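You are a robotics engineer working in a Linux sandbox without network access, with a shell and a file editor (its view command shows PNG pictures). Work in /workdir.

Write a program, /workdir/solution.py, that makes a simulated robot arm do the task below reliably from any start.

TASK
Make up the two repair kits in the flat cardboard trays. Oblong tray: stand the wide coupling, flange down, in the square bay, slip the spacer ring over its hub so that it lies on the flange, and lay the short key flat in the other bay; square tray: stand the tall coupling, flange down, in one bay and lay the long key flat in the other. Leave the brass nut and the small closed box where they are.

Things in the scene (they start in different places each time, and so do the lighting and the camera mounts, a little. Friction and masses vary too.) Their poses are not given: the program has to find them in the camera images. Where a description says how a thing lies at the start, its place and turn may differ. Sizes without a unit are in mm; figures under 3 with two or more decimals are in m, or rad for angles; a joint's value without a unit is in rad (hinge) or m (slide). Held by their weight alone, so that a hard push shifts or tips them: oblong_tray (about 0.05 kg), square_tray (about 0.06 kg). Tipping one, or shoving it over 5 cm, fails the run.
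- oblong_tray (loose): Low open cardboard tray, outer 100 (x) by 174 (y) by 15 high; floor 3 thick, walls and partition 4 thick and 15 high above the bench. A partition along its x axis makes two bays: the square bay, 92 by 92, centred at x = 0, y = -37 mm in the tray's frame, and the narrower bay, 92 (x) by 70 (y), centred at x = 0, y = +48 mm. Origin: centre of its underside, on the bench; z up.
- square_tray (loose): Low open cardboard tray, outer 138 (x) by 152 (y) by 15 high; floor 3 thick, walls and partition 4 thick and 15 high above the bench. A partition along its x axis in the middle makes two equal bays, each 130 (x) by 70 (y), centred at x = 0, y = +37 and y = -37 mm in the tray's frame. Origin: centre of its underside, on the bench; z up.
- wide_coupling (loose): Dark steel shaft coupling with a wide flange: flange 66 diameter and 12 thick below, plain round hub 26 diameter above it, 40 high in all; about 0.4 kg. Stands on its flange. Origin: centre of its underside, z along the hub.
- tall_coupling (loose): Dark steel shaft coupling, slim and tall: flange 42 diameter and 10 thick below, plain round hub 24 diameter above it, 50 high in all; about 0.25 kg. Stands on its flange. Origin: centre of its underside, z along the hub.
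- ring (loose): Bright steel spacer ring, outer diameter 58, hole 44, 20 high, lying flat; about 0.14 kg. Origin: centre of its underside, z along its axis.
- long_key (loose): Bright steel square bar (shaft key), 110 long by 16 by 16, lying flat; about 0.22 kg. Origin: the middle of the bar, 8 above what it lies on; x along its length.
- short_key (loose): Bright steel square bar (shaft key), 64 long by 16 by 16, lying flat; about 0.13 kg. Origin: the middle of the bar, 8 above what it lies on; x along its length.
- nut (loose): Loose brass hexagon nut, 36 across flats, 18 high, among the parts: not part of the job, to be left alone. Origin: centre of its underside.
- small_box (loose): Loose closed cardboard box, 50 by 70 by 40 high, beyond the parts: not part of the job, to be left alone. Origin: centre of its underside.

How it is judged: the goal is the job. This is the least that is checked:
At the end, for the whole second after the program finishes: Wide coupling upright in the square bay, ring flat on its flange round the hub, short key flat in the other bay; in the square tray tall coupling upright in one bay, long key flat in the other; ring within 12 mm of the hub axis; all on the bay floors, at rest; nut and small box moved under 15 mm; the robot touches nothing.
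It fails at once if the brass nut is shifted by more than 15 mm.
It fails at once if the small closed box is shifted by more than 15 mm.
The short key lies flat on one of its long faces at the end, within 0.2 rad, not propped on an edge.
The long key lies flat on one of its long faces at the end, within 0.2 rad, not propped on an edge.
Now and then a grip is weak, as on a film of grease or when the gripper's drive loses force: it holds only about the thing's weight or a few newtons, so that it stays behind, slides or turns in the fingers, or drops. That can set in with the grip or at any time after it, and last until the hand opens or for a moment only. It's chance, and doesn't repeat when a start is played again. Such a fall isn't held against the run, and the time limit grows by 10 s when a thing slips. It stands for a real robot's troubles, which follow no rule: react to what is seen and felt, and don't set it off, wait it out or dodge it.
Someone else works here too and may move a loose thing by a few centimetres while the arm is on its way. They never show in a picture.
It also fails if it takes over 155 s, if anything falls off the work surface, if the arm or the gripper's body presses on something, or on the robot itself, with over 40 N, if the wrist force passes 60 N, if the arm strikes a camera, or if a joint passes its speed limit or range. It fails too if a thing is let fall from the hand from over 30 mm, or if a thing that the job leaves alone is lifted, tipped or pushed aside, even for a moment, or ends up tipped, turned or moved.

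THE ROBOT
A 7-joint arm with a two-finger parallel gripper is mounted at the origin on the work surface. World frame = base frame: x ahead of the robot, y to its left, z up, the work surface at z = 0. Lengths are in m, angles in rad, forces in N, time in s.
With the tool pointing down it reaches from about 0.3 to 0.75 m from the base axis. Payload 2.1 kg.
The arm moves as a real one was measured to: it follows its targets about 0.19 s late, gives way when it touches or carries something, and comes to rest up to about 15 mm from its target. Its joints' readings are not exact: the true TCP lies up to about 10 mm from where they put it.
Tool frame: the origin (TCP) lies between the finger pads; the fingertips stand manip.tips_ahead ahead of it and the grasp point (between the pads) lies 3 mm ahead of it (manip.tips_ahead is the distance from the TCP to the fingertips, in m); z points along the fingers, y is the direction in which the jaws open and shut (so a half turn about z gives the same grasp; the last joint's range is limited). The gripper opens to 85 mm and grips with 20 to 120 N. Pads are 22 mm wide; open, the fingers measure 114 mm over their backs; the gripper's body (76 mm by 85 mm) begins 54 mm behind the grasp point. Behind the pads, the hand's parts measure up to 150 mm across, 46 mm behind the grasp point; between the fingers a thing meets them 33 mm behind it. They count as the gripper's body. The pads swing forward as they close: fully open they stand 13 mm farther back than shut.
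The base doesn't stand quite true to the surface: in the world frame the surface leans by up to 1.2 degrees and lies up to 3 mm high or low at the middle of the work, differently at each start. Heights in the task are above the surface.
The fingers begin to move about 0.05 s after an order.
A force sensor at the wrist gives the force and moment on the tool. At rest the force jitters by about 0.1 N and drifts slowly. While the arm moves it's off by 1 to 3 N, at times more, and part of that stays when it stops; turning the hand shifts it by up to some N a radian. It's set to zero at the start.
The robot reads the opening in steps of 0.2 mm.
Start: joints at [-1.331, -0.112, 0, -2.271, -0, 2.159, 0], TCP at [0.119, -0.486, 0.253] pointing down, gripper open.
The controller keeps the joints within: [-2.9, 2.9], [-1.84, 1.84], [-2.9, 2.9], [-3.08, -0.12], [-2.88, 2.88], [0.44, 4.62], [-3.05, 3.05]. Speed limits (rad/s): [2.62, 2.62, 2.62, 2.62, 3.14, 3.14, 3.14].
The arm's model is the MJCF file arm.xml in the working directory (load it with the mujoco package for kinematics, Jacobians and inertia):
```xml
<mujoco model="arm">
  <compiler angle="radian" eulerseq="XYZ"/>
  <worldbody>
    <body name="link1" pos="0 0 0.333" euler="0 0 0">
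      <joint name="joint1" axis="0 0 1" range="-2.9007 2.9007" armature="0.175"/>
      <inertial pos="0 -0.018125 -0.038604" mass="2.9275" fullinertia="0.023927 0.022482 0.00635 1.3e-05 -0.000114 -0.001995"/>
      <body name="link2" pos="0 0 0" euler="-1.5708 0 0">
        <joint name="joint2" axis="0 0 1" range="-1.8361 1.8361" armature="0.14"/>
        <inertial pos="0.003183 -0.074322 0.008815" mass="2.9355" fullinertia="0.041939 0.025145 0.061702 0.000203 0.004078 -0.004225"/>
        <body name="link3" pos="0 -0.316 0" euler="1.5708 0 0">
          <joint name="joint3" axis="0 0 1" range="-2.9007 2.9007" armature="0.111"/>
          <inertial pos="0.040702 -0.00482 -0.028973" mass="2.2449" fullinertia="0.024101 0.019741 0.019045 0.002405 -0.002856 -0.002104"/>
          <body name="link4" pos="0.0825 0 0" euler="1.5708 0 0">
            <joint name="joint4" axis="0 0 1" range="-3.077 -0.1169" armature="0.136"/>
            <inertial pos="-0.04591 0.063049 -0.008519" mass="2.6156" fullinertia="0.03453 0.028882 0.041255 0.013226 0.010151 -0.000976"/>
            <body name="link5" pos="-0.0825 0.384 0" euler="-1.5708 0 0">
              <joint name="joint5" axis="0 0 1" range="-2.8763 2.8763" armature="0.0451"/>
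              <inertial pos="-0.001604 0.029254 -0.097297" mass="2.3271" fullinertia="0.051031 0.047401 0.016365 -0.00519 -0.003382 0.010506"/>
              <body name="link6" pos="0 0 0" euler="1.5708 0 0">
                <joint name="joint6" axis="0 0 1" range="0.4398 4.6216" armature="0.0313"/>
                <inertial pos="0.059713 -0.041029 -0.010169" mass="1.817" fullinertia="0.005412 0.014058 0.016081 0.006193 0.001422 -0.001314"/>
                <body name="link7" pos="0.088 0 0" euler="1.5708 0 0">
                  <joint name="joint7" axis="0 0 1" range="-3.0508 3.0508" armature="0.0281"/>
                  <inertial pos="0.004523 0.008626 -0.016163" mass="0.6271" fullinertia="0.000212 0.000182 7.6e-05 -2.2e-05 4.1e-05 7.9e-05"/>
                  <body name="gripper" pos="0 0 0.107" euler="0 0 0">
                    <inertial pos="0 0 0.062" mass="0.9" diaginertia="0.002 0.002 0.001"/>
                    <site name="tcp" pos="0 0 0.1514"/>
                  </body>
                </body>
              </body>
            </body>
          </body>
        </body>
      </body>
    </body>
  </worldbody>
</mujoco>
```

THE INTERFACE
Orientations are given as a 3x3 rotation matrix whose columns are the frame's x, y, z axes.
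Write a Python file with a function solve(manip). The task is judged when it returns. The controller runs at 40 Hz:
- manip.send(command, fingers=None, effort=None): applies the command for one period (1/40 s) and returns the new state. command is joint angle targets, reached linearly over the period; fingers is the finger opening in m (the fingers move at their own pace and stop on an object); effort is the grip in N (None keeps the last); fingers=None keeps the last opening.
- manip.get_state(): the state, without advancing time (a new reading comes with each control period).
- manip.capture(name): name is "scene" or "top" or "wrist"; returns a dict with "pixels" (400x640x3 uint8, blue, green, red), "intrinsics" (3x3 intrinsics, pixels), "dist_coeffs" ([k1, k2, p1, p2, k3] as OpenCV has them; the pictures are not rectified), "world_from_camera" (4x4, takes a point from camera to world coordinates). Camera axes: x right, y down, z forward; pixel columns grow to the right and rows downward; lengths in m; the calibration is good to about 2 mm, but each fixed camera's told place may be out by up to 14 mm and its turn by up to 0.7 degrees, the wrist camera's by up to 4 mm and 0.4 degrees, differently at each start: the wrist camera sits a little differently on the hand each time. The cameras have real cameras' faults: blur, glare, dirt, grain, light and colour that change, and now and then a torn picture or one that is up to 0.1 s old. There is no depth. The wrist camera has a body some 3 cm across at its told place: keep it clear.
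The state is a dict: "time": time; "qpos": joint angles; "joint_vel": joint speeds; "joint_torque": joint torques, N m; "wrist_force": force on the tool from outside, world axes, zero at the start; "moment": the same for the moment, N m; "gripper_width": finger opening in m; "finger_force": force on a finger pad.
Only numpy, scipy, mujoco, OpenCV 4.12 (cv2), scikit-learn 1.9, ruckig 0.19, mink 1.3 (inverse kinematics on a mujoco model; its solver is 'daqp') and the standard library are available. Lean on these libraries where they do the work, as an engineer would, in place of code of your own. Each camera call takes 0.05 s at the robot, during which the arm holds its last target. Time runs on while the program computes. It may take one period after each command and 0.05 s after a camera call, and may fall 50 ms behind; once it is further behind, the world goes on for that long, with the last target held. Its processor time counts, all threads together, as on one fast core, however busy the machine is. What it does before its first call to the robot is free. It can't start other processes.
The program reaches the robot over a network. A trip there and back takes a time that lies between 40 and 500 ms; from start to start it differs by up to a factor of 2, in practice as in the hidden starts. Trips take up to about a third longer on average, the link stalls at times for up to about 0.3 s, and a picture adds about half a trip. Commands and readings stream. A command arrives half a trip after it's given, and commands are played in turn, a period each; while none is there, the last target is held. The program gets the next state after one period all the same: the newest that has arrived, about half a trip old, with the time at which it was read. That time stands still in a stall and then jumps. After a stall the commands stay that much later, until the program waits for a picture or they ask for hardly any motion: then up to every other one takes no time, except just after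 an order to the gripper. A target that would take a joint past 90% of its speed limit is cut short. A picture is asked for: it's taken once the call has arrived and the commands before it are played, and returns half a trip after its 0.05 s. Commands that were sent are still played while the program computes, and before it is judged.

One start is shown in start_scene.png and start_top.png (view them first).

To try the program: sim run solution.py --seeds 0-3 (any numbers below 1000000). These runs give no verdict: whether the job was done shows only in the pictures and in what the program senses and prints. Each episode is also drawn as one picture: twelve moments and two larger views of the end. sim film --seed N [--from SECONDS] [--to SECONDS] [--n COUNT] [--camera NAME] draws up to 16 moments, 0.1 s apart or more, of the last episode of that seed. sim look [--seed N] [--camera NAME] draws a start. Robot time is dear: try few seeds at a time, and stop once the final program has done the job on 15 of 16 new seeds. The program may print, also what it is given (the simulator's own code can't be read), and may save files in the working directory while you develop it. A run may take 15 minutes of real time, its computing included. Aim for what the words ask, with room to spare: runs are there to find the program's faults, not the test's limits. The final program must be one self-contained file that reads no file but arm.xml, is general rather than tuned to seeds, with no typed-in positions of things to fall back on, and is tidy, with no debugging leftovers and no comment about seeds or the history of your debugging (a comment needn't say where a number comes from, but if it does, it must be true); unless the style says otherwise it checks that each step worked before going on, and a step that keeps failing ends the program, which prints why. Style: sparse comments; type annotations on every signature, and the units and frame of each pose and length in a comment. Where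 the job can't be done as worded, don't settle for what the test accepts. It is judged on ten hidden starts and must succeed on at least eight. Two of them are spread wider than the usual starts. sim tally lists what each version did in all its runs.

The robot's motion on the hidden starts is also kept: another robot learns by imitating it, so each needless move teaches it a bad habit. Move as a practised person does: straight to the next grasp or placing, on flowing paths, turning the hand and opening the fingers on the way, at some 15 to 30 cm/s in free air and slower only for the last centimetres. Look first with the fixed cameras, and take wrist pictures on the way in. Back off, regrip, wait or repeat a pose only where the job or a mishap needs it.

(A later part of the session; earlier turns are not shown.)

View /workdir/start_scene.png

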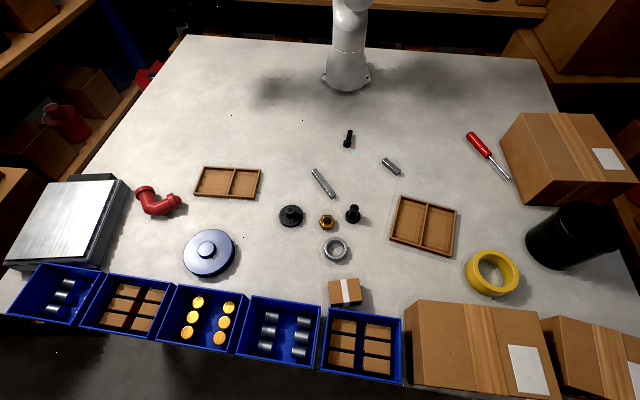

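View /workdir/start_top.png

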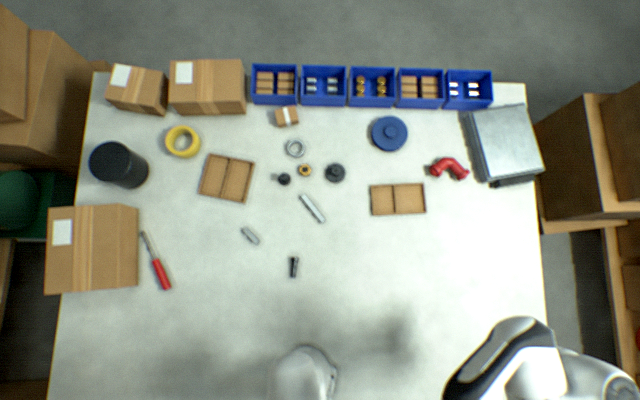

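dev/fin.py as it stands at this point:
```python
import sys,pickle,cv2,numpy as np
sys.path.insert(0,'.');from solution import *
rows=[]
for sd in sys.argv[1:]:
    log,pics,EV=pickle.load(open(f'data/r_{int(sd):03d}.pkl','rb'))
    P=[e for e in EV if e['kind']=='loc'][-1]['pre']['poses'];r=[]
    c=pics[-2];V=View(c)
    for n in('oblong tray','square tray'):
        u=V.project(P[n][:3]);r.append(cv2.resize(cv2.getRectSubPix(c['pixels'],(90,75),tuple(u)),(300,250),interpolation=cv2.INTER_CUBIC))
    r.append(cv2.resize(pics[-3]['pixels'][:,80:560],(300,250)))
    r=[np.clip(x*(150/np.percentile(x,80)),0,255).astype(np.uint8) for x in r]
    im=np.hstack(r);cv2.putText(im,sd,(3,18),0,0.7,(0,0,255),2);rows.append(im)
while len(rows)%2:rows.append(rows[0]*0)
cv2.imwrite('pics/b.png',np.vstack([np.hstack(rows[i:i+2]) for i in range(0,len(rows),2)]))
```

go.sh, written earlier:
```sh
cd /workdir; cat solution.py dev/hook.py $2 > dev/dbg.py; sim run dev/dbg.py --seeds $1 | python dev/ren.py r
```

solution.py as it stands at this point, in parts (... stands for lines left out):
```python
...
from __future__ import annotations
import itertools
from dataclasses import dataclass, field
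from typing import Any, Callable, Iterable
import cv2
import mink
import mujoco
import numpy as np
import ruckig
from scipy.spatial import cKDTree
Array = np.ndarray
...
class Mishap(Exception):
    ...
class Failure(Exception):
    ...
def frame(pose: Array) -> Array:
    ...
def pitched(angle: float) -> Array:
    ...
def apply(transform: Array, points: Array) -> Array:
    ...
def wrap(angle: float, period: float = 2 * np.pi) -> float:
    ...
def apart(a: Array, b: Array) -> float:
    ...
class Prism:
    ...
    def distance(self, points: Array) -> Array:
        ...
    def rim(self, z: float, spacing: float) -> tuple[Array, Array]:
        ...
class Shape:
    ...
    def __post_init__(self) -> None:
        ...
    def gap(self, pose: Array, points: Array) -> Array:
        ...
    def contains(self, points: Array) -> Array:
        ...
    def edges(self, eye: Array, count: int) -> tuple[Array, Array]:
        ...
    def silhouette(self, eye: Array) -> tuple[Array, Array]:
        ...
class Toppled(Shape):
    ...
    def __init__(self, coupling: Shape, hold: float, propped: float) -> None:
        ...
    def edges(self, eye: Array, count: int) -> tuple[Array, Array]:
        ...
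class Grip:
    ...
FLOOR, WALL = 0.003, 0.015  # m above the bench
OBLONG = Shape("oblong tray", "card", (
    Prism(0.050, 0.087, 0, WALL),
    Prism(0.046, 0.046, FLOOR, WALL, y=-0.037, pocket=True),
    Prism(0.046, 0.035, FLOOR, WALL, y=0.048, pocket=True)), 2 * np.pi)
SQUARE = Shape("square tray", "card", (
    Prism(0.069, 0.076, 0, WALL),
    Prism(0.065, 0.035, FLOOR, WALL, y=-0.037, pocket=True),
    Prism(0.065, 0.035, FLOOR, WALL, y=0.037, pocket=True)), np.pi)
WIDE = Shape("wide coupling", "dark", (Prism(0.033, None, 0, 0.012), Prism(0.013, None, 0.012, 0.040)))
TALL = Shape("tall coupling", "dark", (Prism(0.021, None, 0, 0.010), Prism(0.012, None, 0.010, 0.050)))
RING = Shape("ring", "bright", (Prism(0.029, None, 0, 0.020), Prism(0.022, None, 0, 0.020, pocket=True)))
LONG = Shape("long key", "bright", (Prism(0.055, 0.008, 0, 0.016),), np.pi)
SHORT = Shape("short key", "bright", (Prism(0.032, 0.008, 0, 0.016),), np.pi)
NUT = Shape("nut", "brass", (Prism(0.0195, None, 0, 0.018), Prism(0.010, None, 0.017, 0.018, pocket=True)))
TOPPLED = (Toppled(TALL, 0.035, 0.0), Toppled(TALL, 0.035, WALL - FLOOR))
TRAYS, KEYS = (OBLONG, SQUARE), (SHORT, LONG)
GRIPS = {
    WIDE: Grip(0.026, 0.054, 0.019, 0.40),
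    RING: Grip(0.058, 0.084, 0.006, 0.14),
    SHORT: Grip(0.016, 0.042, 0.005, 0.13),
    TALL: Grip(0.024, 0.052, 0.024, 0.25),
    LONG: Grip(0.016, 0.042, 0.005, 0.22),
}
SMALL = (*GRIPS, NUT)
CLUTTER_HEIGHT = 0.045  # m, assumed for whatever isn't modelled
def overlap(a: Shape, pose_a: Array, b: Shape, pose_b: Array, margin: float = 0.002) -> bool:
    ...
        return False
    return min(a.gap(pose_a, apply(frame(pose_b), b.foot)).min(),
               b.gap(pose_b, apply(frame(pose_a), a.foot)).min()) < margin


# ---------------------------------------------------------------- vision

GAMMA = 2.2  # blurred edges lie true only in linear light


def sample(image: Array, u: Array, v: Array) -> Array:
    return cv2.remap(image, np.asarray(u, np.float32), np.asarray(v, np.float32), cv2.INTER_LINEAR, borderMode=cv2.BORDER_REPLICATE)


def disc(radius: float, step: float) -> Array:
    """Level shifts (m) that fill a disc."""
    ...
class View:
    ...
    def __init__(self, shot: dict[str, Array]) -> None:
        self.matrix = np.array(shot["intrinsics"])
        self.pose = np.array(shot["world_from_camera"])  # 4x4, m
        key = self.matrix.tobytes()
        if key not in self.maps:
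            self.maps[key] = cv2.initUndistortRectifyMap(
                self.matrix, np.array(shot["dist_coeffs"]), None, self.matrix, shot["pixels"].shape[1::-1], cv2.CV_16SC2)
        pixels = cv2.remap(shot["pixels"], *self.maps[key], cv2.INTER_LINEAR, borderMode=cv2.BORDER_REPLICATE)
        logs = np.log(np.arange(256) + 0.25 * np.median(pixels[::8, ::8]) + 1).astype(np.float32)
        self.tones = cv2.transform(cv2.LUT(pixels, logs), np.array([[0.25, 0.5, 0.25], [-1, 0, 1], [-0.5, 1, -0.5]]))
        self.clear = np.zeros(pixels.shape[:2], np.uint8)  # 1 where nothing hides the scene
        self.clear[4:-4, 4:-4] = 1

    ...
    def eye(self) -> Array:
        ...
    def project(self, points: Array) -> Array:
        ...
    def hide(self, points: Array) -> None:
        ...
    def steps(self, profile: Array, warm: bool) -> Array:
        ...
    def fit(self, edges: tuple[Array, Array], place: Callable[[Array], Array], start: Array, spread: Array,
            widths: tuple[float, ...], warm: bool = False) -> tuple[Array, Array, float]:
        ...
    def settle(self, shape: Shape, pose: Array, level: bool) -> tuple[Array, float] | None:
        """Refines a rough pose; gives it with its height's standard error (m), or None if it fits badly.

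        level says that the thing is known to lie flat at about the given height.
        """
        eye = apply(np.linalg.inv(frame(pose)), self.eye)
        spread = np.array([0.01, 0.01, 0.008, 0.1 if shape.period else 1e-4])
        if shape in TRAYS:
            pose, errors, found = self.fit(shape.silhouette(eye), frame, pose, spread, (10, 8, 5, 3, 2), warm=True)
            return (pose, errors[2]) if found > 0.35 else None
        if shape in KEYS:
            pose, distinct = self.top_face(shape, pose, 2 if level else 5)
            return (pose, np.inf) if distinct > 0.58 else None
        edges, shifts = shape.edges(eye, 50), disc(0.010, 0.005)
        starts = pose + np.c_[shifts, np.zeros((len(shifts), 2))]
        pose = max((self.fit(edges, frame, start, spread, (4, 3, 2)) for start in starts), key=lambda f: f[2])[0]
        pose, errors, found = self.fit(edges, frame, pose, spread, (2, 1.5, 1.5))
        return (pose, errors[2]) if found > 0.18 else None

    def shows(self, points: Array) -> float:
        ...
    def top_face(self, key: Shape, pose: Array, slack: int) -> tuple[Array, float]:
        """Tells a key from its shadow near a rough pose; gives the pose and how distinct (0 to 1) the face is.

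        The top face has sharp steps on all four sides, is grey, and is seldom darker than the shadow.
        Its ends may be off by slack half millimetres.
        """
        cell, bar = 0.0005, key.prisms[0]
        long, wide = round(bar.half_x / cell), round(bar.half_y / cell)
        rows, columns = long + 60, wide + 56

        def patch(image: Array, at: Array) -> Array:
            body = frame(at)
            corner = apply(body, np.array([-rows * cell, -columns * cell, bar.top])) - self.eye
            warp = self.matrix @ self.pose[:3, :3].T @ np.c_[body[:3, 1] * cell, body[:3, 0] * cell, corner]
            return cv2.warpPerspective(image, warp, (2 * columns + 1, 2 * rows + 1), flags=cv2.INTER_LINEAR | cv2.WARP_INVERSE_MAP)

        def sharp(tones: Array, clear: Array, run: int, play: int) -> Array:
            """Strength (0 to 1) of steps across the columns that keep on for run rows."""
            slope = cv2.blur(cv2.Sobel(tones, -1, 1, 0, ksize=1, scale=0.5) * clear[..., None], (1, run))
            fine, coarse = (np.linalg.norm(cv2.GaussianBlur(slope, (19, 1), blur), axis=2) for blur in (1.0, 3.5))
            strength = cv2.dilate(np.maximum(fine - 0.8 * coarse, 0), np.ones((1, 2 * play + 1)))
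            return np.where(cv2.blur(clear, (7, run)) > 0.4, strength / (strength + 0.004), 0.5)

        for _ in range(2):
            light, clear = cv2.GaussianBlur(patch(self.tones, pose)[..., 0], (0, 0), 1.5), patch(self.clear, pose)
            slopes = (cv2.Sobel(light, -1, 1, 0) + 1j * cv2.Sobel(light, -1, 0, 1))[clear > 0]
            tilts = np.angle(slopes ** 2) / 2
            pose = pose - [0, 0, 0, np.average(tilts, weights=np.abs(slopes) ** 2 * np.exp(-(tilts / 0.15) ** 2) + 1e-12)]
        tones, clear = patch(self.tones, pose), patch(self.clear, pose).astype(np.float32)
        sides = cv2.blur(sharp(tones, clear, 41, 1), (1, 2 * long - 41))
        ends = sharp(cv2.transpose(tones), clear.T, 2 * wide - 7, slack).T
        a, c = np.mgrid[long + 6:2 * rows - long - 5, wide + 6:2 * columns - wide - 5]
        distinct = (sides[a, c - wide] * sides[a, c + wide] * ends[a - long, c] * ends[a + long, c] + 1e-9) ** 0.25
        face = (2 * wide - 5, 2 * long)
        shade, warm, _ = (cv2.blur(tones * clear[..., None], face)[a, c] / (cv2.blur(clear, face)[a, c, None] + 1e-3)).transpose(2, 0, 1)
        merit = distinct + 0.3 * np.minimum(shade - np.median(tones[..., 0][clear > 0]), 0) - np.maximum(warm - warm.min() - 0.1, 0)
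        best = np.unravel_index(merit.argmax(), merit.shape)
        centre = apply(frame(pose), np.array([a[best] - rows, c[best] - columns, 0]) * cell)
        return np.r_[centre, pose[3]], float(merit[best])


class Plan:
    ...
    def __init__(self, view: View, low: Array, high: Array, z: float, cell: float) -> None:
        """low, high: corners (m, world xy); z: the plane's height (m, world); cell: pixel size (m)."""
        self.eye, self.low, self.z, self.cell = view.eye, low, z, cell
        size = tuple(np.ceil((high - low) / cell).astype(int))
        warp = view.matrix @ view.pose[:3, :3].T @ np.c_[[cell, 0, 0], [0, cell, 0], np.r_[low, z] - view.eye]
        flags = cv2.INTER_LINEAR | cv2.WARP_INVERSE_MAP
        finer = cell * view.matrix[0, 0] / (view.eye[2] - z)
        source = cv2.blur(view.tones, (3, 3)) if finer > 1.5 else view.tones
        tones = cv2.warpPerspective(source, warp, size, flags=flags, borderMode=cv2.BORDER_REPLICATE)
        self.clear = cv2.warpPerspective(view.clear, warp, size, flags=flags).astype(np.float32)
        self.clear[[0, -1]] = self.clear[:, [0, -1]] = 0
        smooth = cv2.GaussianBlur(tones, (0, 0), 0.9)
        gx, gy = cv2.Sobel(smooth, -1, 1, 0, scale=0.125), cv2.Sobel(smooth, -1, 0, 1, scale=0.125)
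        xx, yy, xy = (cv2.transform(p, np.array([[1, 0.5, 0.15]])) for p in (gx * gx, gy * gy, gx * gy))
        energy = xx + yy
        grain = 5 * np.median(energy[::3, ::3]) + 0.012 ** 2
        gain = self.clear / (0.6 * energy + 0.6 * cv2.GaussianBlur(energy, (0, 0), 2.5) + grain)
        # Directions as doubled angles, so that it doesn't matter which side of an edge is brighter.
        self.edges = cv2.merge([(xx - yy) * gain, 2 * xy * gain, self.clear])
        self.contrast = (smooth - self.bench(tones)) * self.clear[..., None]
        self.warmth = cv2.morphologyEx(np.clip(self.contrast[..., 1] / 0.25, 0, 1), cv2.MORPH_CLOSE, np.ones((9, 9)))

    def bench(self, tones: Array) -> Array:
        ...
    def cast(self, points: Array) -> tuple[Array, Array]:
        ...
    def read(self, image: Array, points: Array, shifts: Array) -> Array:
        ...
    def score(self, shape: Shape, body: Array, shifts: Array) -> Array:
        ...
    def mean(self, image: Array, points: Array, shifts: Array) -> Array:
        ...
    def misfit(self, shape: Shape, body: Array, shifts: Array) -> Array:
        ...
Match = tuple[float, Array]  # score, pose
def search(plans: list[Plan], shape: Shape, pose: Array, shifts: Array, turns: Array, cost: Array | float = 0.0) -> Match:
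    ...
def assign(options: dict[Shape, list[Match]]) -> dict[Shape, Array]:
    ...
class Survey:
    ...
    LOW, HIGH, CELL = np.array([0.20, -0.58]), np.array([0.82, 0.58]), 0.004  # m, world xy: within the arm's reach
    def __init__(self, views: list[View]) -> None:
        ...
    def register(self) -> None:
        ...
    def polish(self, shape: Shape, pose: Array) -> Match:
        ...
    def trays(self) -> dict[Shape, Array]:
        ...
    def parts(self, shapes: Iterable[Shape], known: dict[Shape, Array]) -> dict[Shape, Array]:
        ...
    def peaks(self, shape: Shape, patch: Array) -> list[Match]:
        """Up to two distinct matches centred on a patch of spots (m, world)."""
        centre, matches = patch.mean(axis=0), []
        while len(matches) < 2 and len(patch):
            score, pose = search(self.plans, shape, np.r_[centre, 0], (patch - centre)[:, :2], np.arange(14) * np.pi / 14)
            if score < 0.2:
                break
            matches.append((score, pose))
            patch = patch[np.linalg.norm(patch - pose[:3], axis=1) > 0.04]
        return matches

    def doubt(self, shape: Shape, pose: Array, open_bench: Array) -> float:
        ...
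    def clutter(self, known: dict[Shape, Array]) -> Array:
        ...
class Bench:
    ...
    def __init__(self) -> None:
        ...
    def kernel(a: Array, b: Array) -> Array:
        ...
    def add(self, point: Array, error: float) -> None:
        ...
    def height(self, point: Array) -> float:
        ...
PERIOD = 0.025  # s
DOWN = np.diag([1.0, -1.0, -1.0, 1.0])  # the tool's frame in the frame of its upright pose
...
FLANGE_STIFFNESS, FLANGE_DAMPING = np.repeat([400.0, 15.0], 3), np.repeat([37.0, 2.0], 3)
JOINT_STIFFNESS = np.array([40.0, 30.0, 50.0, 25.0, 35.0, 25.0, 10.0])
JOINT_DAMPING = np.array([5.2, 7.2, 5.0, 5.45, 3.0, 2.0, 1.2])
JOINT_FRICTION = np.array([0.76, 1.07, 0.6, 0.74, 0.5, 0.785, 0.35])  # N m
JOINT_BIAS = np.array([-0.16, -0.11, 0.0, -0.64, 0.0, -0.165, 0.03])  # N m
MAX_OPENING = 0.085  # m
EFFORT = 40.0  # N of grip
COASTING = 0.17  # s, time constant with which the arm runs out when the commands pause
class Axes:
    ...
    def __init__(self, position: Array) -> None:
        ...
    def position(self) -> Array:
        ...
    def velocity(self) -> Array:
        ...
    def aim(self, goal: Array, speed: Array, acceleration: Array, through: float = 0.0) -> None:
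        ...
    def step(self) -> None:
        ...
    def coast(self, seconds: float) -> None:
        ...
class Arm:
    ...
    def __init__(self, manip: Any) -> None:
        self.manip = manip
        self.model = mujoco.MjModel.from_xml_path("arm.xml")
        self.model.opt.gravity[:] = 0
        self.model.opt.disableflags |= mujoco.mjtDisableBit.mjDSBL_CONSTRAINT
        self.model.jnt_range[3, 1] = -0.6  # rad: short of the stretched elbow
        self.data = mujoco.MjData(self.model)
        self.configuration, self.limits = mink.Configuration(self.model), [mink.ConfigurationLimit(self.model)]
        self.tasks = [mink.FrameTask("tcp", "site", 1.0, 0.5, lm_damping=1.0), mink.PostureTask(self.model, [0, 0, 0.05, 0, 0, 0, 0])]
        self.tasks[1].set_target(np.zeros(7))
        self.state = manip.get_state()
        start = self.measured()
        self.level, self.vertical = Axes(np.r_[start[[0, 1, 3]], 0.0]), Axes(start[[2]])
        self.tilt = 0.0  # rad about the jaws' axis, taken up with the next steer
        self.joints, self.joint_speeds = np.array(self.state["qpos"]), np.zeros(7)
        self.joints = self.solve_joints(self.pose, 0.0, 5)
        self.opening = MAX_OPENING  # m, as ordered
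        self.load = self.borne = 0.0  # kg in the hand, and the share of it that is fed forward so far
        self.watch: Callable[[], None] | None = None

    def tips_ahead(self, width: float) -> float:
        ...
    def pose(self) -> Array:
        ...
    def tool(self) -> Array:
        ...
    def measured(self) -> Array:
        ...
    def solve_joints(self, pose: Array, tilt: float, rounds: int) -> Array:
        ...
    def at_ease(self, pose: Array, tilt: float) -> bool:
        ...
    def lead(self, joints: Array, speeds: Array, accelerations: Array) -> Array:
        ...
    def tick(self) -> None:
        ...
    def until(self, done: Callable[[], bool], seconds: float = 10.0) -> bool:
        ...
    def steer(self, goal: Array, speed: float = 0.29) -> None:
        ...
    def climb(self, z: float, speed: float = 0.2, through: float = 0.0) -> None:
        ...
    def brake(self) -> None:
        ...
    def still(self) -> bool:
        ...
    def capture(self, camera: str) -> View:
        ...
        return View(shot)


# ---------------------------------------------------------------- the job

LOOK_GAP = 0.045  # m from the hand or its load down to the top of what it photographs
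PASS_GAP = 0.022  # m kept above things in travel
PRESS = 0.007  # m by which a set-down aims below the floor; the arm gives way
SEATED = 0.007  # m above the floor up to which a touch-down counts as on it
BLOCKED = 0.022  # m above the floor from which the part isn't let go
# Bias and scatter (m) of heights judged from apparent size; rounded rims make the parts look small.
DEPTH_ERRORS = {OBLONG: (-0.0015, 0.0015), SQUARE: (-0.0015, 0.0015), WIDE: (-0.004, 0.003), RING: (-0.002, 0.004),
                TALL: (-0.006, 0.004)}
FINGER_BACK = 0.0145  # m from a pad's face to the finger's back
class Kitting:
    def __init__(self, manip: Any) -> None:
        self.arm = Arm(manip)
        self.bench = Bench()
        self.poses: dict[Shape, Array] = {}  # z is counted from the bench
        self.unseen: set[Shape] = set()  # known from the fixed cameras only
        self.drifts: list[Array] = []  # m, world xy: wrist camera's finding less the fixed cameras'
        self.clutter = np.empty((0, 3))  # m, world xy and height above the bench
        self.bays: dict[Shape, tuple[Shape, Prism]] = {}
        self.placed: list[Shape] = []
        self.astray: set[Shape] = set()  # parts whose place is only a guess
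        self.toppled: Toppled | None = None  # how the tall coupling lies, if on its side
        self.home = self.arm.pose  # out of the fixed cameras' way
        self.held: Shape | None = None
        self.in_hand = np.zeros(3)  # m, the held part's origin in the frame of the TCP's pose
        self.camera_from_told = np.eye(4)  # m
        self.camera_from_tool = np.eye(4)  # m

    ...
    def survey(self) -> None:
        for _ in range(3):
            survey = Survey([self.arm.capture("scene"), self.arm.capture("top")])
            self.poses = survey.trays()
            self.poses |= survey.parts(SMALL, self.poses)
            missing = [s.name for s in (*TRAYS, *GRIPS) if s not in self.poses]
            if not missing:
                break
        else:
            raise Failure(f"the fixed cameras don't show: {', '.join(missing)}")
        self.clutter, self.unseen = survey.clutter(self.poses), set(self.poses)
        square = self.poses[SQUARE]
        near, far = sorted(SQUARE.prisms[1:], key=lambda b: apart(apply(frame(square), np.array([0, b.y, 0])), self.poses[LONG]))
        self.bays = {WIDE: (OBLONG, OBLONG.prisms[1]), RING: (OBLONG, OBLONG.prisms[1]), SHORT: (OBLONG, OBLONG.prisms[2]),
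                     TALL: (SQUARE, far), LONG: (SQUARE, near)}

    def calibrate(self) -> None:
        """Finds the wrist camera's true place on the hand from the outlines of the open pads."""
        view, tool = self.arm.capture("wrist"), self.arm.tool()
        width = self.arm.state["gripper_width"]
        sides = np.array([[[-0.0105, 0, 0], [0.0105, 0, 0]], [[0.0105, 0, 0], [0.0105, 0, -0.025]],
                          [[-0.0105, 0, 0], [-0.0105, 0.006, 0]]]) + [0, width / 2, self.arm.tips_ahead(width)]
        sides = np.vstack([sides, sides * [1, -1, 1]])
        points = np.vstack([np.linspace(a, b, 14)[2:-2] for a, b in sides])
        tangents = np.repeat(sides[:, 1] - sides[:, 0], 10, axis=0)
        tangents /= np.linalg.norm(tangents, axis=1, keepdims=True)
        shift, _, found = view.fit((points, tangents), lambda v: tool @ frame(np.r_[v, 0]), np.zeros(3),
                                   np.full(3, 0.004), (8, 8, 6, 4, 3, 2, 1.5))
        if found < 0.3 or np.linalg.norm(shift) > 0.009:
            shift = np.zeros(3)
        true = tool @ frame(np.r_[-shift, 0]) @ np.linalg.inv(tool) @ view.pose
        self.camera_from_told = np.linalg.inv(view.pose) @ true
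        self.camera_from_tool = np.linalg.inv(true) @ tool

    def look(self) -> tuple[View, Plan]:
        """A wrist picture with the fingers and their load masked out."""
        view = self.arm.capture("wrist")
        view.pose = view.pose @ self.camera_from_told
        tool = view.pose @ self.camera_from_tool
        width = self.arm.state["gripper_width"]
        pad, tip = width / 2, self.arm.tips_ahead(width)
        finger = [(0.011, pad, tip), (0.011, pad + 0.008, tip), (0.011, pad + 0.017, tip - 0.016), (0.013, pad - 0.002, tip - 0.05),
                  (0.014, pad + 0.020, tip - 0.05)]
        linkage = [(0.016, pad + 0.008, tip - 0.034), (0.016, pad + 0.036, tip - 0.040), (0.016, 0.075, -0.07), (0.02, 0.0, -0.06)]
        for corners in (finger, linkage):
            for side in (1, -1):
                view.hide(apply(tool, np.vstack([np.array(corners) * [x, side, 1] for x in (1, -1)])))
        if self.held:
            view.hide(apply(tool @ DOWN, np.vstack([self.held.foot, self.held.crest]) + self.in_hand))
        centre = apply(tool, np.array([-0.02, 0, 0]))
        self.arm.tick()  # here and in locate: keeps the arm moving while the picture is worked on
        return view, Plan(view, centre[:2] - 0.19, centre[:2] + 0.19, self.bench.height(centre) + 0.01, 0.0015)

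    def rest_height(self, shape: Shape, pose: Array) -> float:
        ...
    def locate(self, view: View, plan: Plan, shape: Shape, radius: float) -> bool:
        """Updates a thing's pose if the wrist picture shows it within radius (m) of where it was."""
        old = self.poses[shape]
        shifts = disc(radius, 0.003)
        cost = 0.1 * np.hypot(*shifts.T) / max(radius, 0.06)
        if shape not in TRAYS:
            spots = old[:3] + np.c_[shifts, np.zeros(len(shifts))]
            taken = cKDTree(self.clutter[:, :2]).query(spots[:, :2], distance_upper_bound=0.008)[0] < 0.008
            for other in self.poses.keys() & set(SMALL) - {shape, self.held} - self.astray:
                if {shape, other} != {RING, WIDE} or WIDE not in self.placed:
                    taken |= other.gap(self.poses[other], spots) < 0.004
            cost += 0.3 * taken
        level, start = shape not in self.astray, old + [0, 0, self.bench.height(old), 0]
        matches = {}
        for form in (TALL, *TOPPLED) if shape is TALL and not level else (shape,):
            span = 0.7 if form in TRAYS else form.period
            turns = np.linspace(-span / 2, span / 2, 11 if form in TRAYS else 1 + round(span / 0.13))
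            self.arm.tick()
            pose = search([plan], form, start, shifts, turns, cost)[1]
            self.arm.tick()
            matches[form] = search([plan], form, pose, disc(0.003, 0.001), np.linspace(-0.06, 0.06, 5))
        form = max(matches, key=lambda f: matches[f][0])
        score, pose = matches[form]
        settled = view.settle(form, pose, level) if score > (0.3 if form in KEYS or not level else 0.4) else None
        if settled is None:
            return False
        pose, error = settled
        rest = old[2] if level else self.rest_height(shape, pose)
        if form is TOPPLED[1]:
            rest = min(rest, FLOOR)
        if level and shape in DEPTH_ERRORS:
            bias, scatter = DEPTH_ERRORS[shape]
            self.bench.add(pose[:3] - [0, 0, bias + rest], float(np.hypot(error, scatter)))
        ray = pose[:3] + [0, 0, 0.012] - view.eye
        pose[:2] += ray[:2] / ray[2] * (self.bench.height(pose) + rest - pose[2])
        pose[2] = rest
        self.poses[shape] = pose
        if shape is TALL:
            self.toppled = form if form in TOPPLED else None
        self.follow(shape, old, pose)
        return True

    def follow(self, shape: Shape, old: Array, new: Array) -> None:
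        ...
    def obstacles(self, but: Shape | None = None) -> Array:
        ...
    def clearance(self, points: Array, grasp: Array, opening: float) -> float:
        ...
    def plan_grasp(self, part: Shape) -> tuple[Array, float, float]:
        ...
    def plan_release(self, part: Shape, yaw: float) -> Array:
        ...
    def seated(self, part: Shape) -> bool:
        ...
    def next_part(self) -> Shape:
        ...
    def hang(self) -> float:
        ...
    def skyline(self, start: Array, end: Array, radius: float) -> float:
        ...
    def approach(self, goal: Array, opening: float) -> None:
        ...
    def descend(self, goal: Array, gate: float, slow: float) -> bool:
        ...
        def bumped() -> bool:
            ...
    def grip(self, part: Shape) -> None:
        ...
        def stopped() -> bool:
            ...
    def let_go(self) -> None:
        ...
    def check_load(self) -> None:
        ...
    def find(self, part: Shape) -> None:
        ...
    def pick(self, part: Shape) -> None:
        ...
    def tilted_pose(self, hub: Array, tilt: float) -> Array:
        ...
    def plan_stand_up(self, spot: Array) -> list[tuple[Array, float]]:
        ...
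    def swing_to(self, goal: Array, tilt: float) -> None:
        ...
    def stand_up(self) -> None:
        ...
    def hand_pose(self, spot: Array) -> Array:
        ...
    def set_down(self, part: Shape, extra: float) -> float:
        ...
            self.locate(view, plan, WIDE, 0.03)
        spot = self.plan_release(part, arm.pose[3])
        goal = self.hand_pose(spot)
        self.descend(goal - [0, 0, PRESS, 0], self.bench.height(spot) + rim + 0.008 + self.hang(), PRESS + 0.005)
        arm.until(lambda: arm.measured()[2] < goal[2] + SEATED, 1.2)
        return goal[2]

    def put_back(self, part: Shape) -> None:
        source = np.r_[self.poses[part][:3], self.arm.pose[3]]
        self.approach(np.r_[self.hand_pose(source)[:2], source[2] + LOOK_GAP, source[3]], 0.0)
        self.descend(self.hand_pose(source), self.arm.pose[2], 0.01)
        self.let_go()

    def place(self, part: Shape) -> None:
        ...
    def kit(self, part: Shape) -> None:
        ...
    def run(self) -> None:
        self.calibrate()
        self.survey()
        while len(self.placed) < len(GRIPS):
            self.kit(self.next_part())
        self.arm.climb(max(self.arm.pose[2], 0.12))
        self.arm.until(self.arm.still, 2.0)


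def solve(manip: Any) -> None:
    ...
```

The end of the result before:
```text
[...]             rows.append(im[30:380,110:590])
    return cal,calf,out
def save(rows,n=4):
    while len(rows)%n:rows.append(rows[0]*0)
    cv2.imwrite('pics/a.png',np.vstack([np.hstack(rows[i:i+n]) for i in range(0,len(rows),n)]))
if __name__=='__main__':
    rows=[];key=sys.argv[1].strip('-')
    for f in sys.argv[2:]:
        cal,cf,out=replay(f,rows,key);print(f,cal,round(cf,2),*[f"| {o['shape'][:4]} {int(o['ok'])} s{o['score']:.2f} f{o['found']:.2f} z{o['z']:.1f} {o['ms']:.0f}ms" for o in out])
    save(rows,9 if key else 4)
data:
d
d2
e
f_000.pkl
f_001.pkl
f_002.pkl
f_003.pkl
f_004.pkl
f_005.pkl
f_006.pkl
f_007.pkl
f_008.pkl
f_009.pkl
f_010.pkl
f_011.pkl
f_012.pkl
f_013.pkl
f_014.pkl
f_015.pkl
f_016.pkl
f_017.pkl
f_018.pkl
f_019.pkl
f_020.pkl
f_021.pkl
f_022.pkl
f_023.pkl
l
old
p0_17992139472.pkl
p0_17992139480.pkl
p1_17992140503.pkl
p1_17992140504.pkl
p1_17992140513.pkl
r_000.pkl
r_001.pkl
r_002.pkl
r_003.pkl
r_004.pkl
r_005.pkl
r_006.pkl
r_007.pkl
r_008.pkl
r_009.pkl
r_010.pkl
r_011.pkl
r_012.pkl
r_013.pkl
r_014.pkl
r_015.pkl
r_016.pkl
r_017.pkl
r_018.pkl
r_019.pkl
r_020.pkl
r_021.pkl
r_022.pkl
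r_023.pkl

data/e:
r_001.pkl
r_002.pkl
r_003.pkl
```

```bash
cd /workdir && cat > /tmp/e9.py <<'E'
exec(open('dev/ed.py').read())
rep("return (pose, errors[2]) if found > 0.18 else None","return (pose, errors[2]) if found > (0.34 if shape in TOPPLED else 0.18) else None")
rep("""        form = max(matches, key=lambda f: matches[f][0])
        score, pose = matches[form]
""","""        if PROPPED in matches and min(t.gap(self.poses[t], matches[PROPPED][1][:3]) for t in TRAYS) > 0.015:
            del matches[PROPPED]
        form = max(matches, key=lambda f: matches[f][0])
        score, pose = matches[form]
""")
rep("TOPPLED = (Toppled(TALL, 0.035, 0.0), Toppled(TALL, 0.035, WALL - FLOOR))","TOPPLED = LYING, PROPPED = Toppled(TALL, 0.035, 0.0), Toppled(TALL, 0.035, WALL - FLOOR)")
rep("TOPPLED = LYING, PROPPED = Toppled(TALL, 0.035, 0.0), Toppled(TALL, 0.035, WALL - FLOOR)","PROPPED = Toppled(TALL, 0.035, WALL - FLOOR)\nTOPPLED = (Toppled(TALL, 0.035, 0.0), PROPPED)")
rep("if form is TOPPLED[1]:","if form is PROPPED:")
done()
E
python /tmp/e9.py; export OMP_NUM_THREADS=1; bash dev/go.sh 12-14 dev/drop2.py; awk 'length>120' solution.py | wc -l
```

```text
seed 12: ran (26.61 s, 1.7 s of it while the program computed)
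  peaks (forces smoothed over 0.04 s; joint_speed as a share of its limit): {'wrist_N': 7.81, 'joint_speed': 0.44}
  printed:
      5.1 tall c 1 s0.85 f0.46 d[ 1.8 -6.1] z-0.0±2.1 gp5.3 41ms
      6.3 close w22.8 e[-0.3 -1.3  1.3 -0.6] F40
      7.2 DROP tall coupling left 76 mm
    Mishap: the tall coupling slipped out.
      8.5 square 1 s0.97 f0.64 d[-0.6  1.0] z3.0±0.7 gp4.6 25ms
      8.9 tall c 1 s0.52 f0.52 d[-18.5 -78.3] z1.4±2.4 gp4.6 458ms TOPPLED
     10.1 tall c 1 s0.48 f0.51 d[-0.5 -0.6] z-2.3±1.9 gp4.6 120ms TOPPLED
     12.8 close w22.4 e[ 1.1 -3.3  0.7  2.1] F40
     16.1 open e[ 0.0  0.2  3.4 -1.9]
     18.7 square 1 s0.85 f0.69 d[ 0.4 -2.6] z3.1±1.6 gp4.6 30ms
     19.1 tall c 1 s0.76 f0.46 d[0.5 5.4] z-1.7±2.7 gp4.5 451ms
     20.2 tall c 1 s0.81 f0.42 d[-1.3  0.3] z0.1±2.3 gp4.5 162ms
     21.4 close w22.6 e[ 0.9 -1.7  0.8  1.6] F39
     22.8 square 1 s1.01 f0.73 d[-0.1  2.1] z2.0±0.6 gp4.2 54ms
     23.7 open e[ 1.5 -2.6  7.2  2.8]
    Both kits are made up.
seed 13: ran (33.63 s, 1.97 s of it while the program computed)
  peaks (forces smoothed over 0.04 s; joint_speed as a share of its limit): {'wrist_N': 10.35, 'joint_speed': 0.43}; upsets: ['wide_coupling was moved 32 mm at 3.2 s']
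  printed:
      5.1 tall c 1 s0.88 f0.62 d[ 2.8 -9.0] z-2.1±1.9 gp3.5 47ms
      6.4 close w22.8 e[-0.6 -1.5  1.1 -0.7] F39
      7.3 DROP tall coupling left 143 mm
    Mishap: the tall coupling slipped out.
      9.1 square 1 s1.00 f0.80 d[-2.3  4.7] z5.5±0.8 gp6.7 25ms
      9.6 tall c 1 s0.58 f0.54 d[-19.6 -79.4] z-2.7±2.9 gp6.0 447ms TOPPLED
     10.8 tall c 1 s0.51 f0.54 d[-0.7 -1.0] z-1.1±2.2 gp6.0 131ms TOPPLED
     13.4 close w22.4 e[ 2.0 -1.1  2.7  4.3] F40
    Mishap: the tall coupling slipped out.
     14.9 square 1 s0.97 f0.64 d[ 0.4 -3.5] z4.4±0.8 gp6.3 32ms
     15.4 tall c 1 s0.54 f0.52 d[ 2.6 -3.0] z-2.2±2.4 gp5.7 447ms TOPPLED
     16.4 tall c 1 s0.54 f0.54 d[-0.3  0.5] z-2.8±2.0 gp5.7 128ms TOPPLED
     18.4 close w22.4 e[ 2.0 -1.0  3.0  4.4] F40
     22.6 open e[ 0.5 -0.3  1.9  4.4]
     26.2 tall c 1 s0.81 f0.49 d[-2.3  2.1] z0.9±2.5 gp5.6 470ms
     26.9 tall c 1 s0.78 f0.51 d[-0.5  0.3] z1.8±1.8 gp5.6 159ms
     28.1 close w22.8 e[ 0.8 -1.4 -0.1  4.4] F39
     29.6 square 1 s1.07 f0.78 d[-2.0 -2.7] z6.6±0.5 gp7.0 45ms
     30.5 open e[ 1.9 -1.5  6.9  1.1]
    Both kits are made up.
seed 14: ran (33.12 s, 1.85 s of it while the program computed)
  peaks (forces smoothed over 0.04 s; joint_speed as a share of its limit): {'wrist_N': 12.61, 'joint_speed': 0.58}
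  printed:
      3.8 tall c 1 s0.79 f0.43 d[  4.5 -13.6] z-4.5±2.2 gp1.3 47ms
      5.1 close w22.8 e[ 0.2 -0.4 -0.5  0.1] F39
      6.7 DROP tall coupling left 70 mm
    Mishap: the tall coupling slipped out.
      8.1 square 1 s0.93 f0.68 d[9.0 1.2] z4.0±0.7 gp5.3 31ms
      8.5 tall c 1 s0.58 f0.56 d[-21.6 -30.9] z4.4±3.1 gp5.1 456ms TOPPLED
      9.5 tall c 1 s0.56 f0.36 d[ 3.5 -0.5] z3.5±3.1 gp5.1 123ms TOPPLED
     12.4 open e[-0.7 -0.6 23.5 -2.6]
    Mishap: the fingers closed to 0 mm on the tall coupling.
     14.6 square 1 s0.90 f0.70 d[ 1.0 -2.1] z2.3±0.8 gp4.5 26ms
     15.0 tall c 1 s0.73 f0.68 d[  9.6 -58.7] z-1.2±2.3 gp4.1 410ms TOPPLED
     16.1 tall c 1 s0.53 f0.45 d[-1.0 -0.8] z-1.8±2.2 gp4.1 130ms TOPPLED
     19.0 close w22.2 e[-0.2 -0.6  0.4  5.5] F41
     22.6 open e[ 0.2 -0.1  3.7 -4.9]
     24.9 tall c 1 s0.91 f0.50 d[  3.2 -12.2] z0.4±2.6 gp3.9 425ms
     26.6 tall c 1 s0.80 f0.41 d[-3.0  0.3] z2.1±2.4 gp3.9 158ms
     26.6 wide c 1 s0.91 f0.67 d[ 0.5 -2.2] z-3.1±1.2 gp2.9 36ms
     27.8 close w22.8 e[ 0.1 -2.2  1.1  0.4] F39
     29.4 square 1 s0.99 f0.54 d[-1.5 -0.1] z3.5±0.8 gp4.6 46ms
     30.3 open e[ 1.3 -2.6  4.4  1.9]
    Both kits are made up.
3 run
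25
```

```bash
cd /workdir && python dev/fin.py 12 13 14; awk 'length>120{print NR": "$0}' solution.py
```

View /workdir/pics/b.png

```text
170:         super().__init__(coupling.name, coupling.finish, (Prism(hub.top - hold, hub.half_x, 0, 2 * hub.half_x),), 2 * np.pi)
237:     return cv2.remap(image, np.asarray(u, np.float32), np.asarray(v, np.float32), cv2.INTER_LINEAR, borderMode=cv2.BORDER_REPLICATE)
258:                 self.matrix, np.array(shot["dist_coeffs"]), None, self.matrix, shot["pixels"].shape[1::-1], cv2.CV_16SC2)
308:             strength = self.steps(sum(sample(self.tones, *(line + k * along.T[..., None])) for k in (-2, 0, 2)) / 3, warm)
360:             return cv2.warpPerspective(image, warp, (2 * columns + 1, 2 * rows + 1), flags=cv2.INTER_LINEAR | cv2.WARP_INVERSE_MAP)
373:             pose = pose - [0, 0, 0, np.average(tilts, weights=np.abs(slopes) ** 2 * np.exp(-(tilts / 0.15) ** 2) + 1e-12)]
380:         shade, warm, _ = (cv2.blur(tones * clear[..., None], face)[a, c] / (cv2.blur(clear, face)[a, c, None] + 1e-3)).transpose(2, 0, 1)
381:         merit = distinct + 0.3 * np.minimum(shade - np.median(tones[..., 0][clear > 0]), 0) - np.maximum(warm - warm.min() - 0.1, 0)
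467: def search(plans: list[Plan], shape: Shape, pose: Array, shifts: Array, turns: Array, cost: Array | float = 0.0) -> Match:
470:     scores = np.array([sum(p.score(shape, frame(pose + [0, 0, 0, t]), shifts) for p in plans) for t in turns]) / len(plans)
535:         room = np.min([shape.gap(pose, self.spots) for shape, pose in known.items()] + [np.ones(self.busy.shape)], axis=0)
555:             score, pose = search(self.plans, shape, np.r_[centre, 0], (patch - centre)[:, :2], np.arange(14) * np.pi / 14)
578:         return self.spots[cv2.morphologyEx(mask.astype(np.uint8), cv2.MORPH_OPEN, np.ones((3, 3))) > 0] + [0, 0, CLUTTER_HEIGHT]
622:         self.generator, self.input, self.output = ruckig.Ruckig(n, PERIOD), ruckig.InputParameter(n), ruckig.OutputParameter(n)
669:         self.tasks = [mink.FrameTask("tcp", "site", 1.0, 0.5, lm_damping=1.0), mink.PostureTask(self.model, [0, 0, 0.05, 0, 0, 0, 0])]
750:         self.level.aim(np.r_[goal[[0, 1, 3]], self.tilt], np.r_[speed * shares, 1.2, 0.7], np.r_[0.8 * shares, 3.0, 1.5])
821:         near, far = sorted(SQUARE.prisms[1:], key=lambda b: apart(apply(frame(square), np.array([0, b.y, 0])), self.poses[LONG]))
822:         self.bays = {WIDE: (OBLONG, OBLONG.prisms[1]), RING: (OBLONG, OBLONG.prisms[1]), SHORT: (OBLONG, OBLONG.prisms[2]),
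850:         finger = [(0.011, pad, tip), (0.011, pad + 0.008, tip), (0.011, pad + 0.017, tip - 0.016), (0.013, pad - 0.002, tip - 0.05),
852:         linkage = [(0.016, pad + 0.008, tip - 0.034), (0.016, pad + 0.036, tip - 0.040), (0.016, 0.075, -0.07), (0.02, 0.0, -0.06)]
934:         return np.vstack([self.clutter] + [apply(frame(p), s.crest) for s, p in self.poses.items() if s not in (but, self.held)])
958:             turning = 0.5 * abs(yaw - now) + 0.5 * abs(self.plan_release(part, yaw)[3] - yaw) + 0.6 * (yaw - bearing) ** 2
1031:         arm.until(lambda: arm.level.remaining < PERIOD and arm.pose[2] <= level + 0.004 and arm.vertical.velocity[0] <= 0)
1152:         """TCP poses and tilts (rad) to grip the toppled coupling and to leave it leaning over spot (m, z from the bench)."""
1155:         for (slant, lean), turn, side in itertools.product(((0.63, 0.40), (0.4, 0.48), (0.1, 0.55)), (0, 0.8, -0.8, 1.6, -1.6), (-1, 1)):
```

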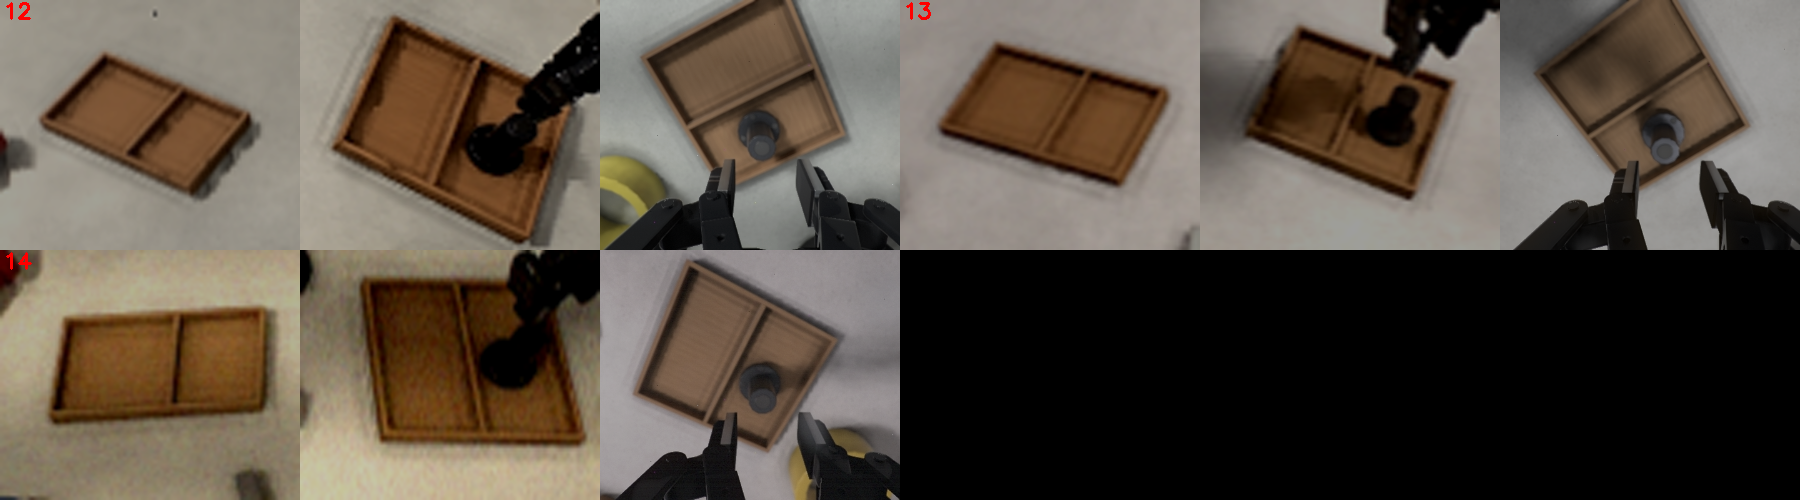

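```bash
cd /workdir && cp solution.py dev/pre_tidy.py && cat > /tmp/e10.py <<'E'
exec(open('dev/ed.py').read())
rep("""        super().__init__(coupling.name, coupling.finish, (Prism(hub.top - hold, hub.half_x, 0, 2 * hub.half_x),), 2 * np.pi)
""","""        bulk = Prism(hub.top - hold, hub.half_x, 0, 2 * hub.half_x)
        super().__init__(coupling.name, coupling.finish, (bulk,), 2 * np.pi)
""")
rep("""    return cv2.remap(image, np.asarray(u, np.float32), np.asarray(v, np.float32), cv2.INTER_LINEAR, borderMode=cv2.BORDER_REPLICATE)
""","""    u, v = np.asarray(u, np.float32), np.asarray(v, np.float32)
    return cv2.remap(image, u, v, cv2.INTER_LINEAR, borderMode=cv2.BORDER_REPLICATE)
""")
rep("""            self.maps[key] = cv2.initUndistortRectifyMap(
                self.matrix, np.array(shot["dist_coeffs"]), None, self.matrix, shot["pixels"].shape[1::-1], cv2.CV_16SC2)
""","""            lens, size = np.array(shot["dist_coeffs"]), shot["pixels"].shape[1::-1]
            self.maps[key] = cv2.initUndistortRectifyMap(self.matrix, lens, None, self.matrix, size, cv2.CV_16SC2)
""")
rep("""            strength = self.steps(sum(sample(self.tones, *(line + k * along.T[..., None])) for k in (-2, 0, 2)) / 3, warm)
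""","""            profile = sum(sample(self.tones, *(line + k * along.T[..., None])) for k in (-2, 0, 2)) / 3
            strength = self.steps(profile, warm)
""")
rep("""            return cv2.warpPerspective(image, warp, (2 * columns + 1, 2 * rows + 1), flags=cv2.INTER_LINEAR | cv2.WARP_INVERSE_MAP)
""","""            return cv2.warpPerspective(image, warp, (2 * columns + 1, 2 * rows + 1), flags=WARP)
""")
rep("""        flags = cv2.INTER_LINEAR | cv2.WARP_INVERSE_MAP
""","")
rep("flags=flags","flags=WARP")
rep("in linear light\n","in linear light\nWARP = cv2.INTER_LINEAR | cv2.WARP_INVERSE_MAP\n")
rep("""            pose = pose - [0, 0, 0, np.average(tilts, weights=np.abs(slopes) ** 2 * np.exp(-(tilts / 0.15) ** 2) + 1e-12)]
""","""            weights = np.abs(slopes) ** 2 * np.exp(-(tilts / 0.15) ** 2) + 1e-12
            pose = pose - [0, 0, 0, np.average(tilts, weights=weights)]
""")
span("        shade, warm, _ = (cv2.blur","        best = np.unravel_index(merit","""        means = cv2.blur(tones * clear[..., None], face)[a, c] / (cv2.blur(clear, face)[a, c, None] + 1e-3)
        shade, warm = means[..., 0] - np.median(tones[..., 0][clear > 0]), means[..., 1]
        merit = distinct + 0.3 * np.minimum(shade, 0) - np.maximum(warm - warm.min() - 0.1, 0)
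""")
rep("shifts: Array, turns: Array, cost: Array | float = 0.0) -> Match:","shifts: Array, turns: Array,\n           cost: Array | float = 0.0) -> Match:")
rep("""np.array([sum(p.score(shape, frame(pose + [0, 0, 0, t]), shifts) for p in plans) for t in turns]) / len(plans)""","""np.mean([[p.score(shape, frame(pose + [0, 0, 0, t]), shifts) for t in turns] for p in plans], axis=0)""")
rep("[shape.gap(pose, self.spots) for shape, pose in known.items()] + [np.ones","[s.gap(pose, self.spots) for s, pose in known.items()] + [np.ones")
rep("""        centre, matches = patch.mean(axis=0), []
""","""        centre, turns, matches = patch.mean(axis=0), np.arange(14) * np.pi / 14, []
""")
rep("(patch - centre)[:, :2], np.arange(14) * np.pi / 14)","(patch - centre)[:, :2], turns)")
rep("""        return self.spots[cv2.morphologyEx(mask.astype(np.uint8), cv2.MORPH_OPEN, np.ones((3, 3))) > 0] + [0, 0, CLUTTER_HEIGHT]
""","""        mask = cv2.morphologyEx(mask.astype(np.uint8), cv2.MORPH_OPEN, np.ones((3, 3))) > 0
        return self.spots[mask] + [0, 0, CLUTTER_HEIGHT]
""")
rep("""        self.generator, self.input, self.output = ruckig.Ruckig(n, PERIOD), ruckig.InputParameter(n), ruckig.OutputParameter(n)
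""","""        self.generator = ruckig.Ruckig(n, PERIOD)
        self.input, self.output = ruckig.InputParameter(n), ruckig.OutputParameter(n)
""")
rep("lm_damping=1.0), mink.PostureTask","lm_damping=1.0),\n                      mink.PostureTask")
rep("""        self.level.aim(np.r_[goal[[0, 1, 3]], self.tilt], np.r_[speed * shares, 1.2, 0.7], np.r_[0.8 * shares, 3.0, 1.5])
""","""        speeds, accelerations = np.r_[speed * shares, 1.2, 0.7], np.r_[0.8 * shares, 3.0, 1.5]
        self.level.aim(np.r_[goal[[0, 1, 3]], self.tilt], speeds, accelerations)
""")
span("        square = self.poses[SQUARE]\n","    def calibrate","""        side = apply(np.linalg.inv(frame(self.poses[SQUARE])), self.poses[LONG][:3])[1]
        far, near = sorted(SQUARE.prisms[1:], key=lambda bay: bay.y * side)
        _, square_bay, narrow_bay = OBLONG.prisms
        self.bays = {WIDE: (OBLONG, square_bay), RING: (OBLONG, square_bay), SHORT: (OBLONG, narrow_bay),
                     TALL: (SQUARE, far), LONG: (SQUARE, near)}

""")
span("        finger = [(0.011","        for corners in","""        # Corners of one finger's two parts (m, tool frame).
        finger = [(0.011, pad, tip), (0.011, pad + 0.008, tip), (0.011, pad + 0.017, tip - 0.016),
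                  (0.013, pad - 0.002, tip - 0.05), (0.014, pad + 0.020, tip - 0.05)]
        linkage = [(0.016, pad + 0.008, tip - 0.034), (0.016, pad + 0.036, tip - 0.040),
                   (0.016, 0.075, -0.07), (0.02, 0.0, -0.06)]
""")
rep("""        return np.vstack([self.clutter] + [apply(frame(p), s.crest) for s, p in self.poses.items() if s not in (but, self.held)])
""","""        crests = [apply(frame(pose), s.crest) for s, pose in self.poses.items() if s not in (but, self.held)]
        return np.vstack([self.clutter, *crests])
""")
rep("""            turning = 0.5 * abs(yaw - now) + 0.5 * abs(self.plan_release(part, yaw)[3] - yaw) + 0.6 * (yaw - bearing) ** 2
""","""            turning = 0.5 * (abs(yaw - now) + abs(self.plan_release(part, yaw)[3] - yaw)) + 0.6 * (yaw - bearing) ** 2
""")
rep("arm.pose[2] <= level + 0.004 and arm.vertical.velocity[0] <= 0)","arm.pose[2] <= level + 0.004\n                  and arm.vertical.velocity[0] <= 0)")
rep('''"""TCP poses and tilts (rad) to grip the toppled coupling and to leave it leaning over spot (m, z from the bench)."""''','''"""TCP poses and tilts (rad) to grip the toppled coupling and to leave it over spot (m, z from the bench)."""''')
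rep("""        for (slant, lean), turn, side in itertools.product(((0.63, 0.40), (0.4, 0.48), (0.1, 0.55)), (0, 0.8, -0.8, 1.6, -1.6), (-1, 1)):
""","""        angles = ((0.63, 0.40), (0.4, 0.48), (0.1, 0.55))  # rad: the hand's slant at first, the coupling's lean at last
        for (slant, lean), turn, side in itertools.product(angles, (0, 0.8, -0.8, 1.6, -1.6), (-1, 1)):
""")
rep("""        self.level, self.vertical = Axes(np.r_[start[[0, 1, 3]], 0.0]), Axes(start[[2]])
""","""        self.level = Axes(np.r_[start[[0, 1, 3]], 0.0])  # x, y (m, world), yaw and tilt (rad)
        self.vertical = Axes(start[[2]])  # z (m, world)
""")
rep("self.camera_from_told = np.eye(4)  # m\n","self.camera_from_told = np.eye(4)  # 4x4, m: the wrist camera's true pose in its told frame\n")
rep("self.camera_from_tool = np.eye(4)  # m\n","self.camera_from_tool = np.eye(4)  # 4x4, m: the tool's pose in the wrist camera's true frame\n")
rep("camera_from_told","told_from_camera")
rep("""    def put_back(self, part: Shape) -> None:
""","""    def put_back(self, part: Shape) -> None:
""")
rep("""        source = np.r_[self.poses[part][:3], self.arm.pose[3]]
""","""        source = np.r_[self.poses[part][:3], self.arm.pose[3]]  # pose, z from the bench
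""")
rep("""        self.arm.climb(max(self.arm.pose[2], 0.12))
""","""        self.arm.climb(max(self.arm.pose[2], PARKED))
""")
rep("PRESS = 0.007","PARKED = 0.12  # m, world z of the TCP at the end\nPRESS = 0.007")
done()
E
python /tmp/e10.py; sed -i 's/camera_from_told/told_from_camera/' dev/hook.py; awk 'length>120{print NR": "$0}' solution.py
python - <<'E'
import ast,re
src=open('/workdir/solution.py').read();t=ast.parse(src)
for n in ast.walk(t):
    if isinstance(n,ast.FunctionDef):
        if n.returns is None or any(a.annotation is None and a.arg!='self' for a in n.args.args):print('ann',n.name)
names=set(re.findall(r'[A-Za-z_]\w+',' '.join(x.id if isinstance(x,ast.Name) else x.attr if isinstance(x,ast.Attribute) else x.name for x in ast.walk(t) if isinstance(x,(ast.Name,ast.Attribute,ast.FunctionDef,ast.ClassDef)))))
loads={x.id if isinstance(x,ast.Name) else x.attr for x in ast.walk(t) if isinstance(x,(ast.Name,ast.Attribute)) and isinstance(x.ctx,ast.Load)}
print(names-loads)
E
export OMP_NUM_THREADS=1; python dev/t2.py | tail -3; sim tally | tail -8; sim run --help
```

```text
{'target_velocity', 'disableflags', '__post_init__', 'target_position', 'max_jerk', 'max_velocity', 'synchronization', 'max_acceleration', 'current_acceleration'}
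021 0.94  ob 0.80 sq 0.71 wi 0.75 ri 0.68 sh 0.70 ta 0.74 lo 0.75 nu 0.72
022 1.07  ob 0.82 sq 0.84 wi 0.64 ri 0.64 sh 0.54(0.39, 0.74, 0.21) ta 0.65 lo 0.77 nu 0.85
023 1.02  ob 0.72 sq 0.75 wi 0.80 ri 0.67 sh 0.68 ta 0.74 lo 0.68 nu 0.82
version 5, dev/dbg.py: 3 runs, on seeds 1-3; peak wrist force 8 N, highest fall 0 mm, largest shift of a thing to be left alone 0 mm
version 6, dev/dbg.py: 4 runs, on seeds 2-5; peak wrist force 20 N, highest fall 1 mm, largest shift of a thing to be left alone 0 mm
version 7, dev/dbg.py: 18 runs, on seeds 6-23; peak wrist force 2 N, highest fall 0 mm, largest shift of a thing to be left alone 0 mm
version 8, dev/dbg.py: 6 runs, on seeds 3-8; peak wrist force 14 N, highest fall 0 mm, largest shift of a thing to be left alone 0 mm
version 9, dev/dbg.py: 4 runs, on seeds 9-12; peak wrist force 15 N, highest fall 82 mm, largest shift of a thing to be left alone 8 mm
version 10, dev/dbg.py: 6 runs, on seeds 9-14; peak wrist force 39 N, highest fall 46 mm, largest shift of a thing to be left alone 0 mm
version 11, dev/dbg.py: 3 runs, on seeds 12-14; peak wrist force 13 N, highest fall 50 mm, largest shift of a thing to be left alone 0 mm
The program as it stands hasn't run.
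usage: sim run [-h] [--seeds SEEDS] [--film] program

positional arguments:
  program

options:
  -h, --help     show this help message and exit
  --seeds SEEDS
  --film
```

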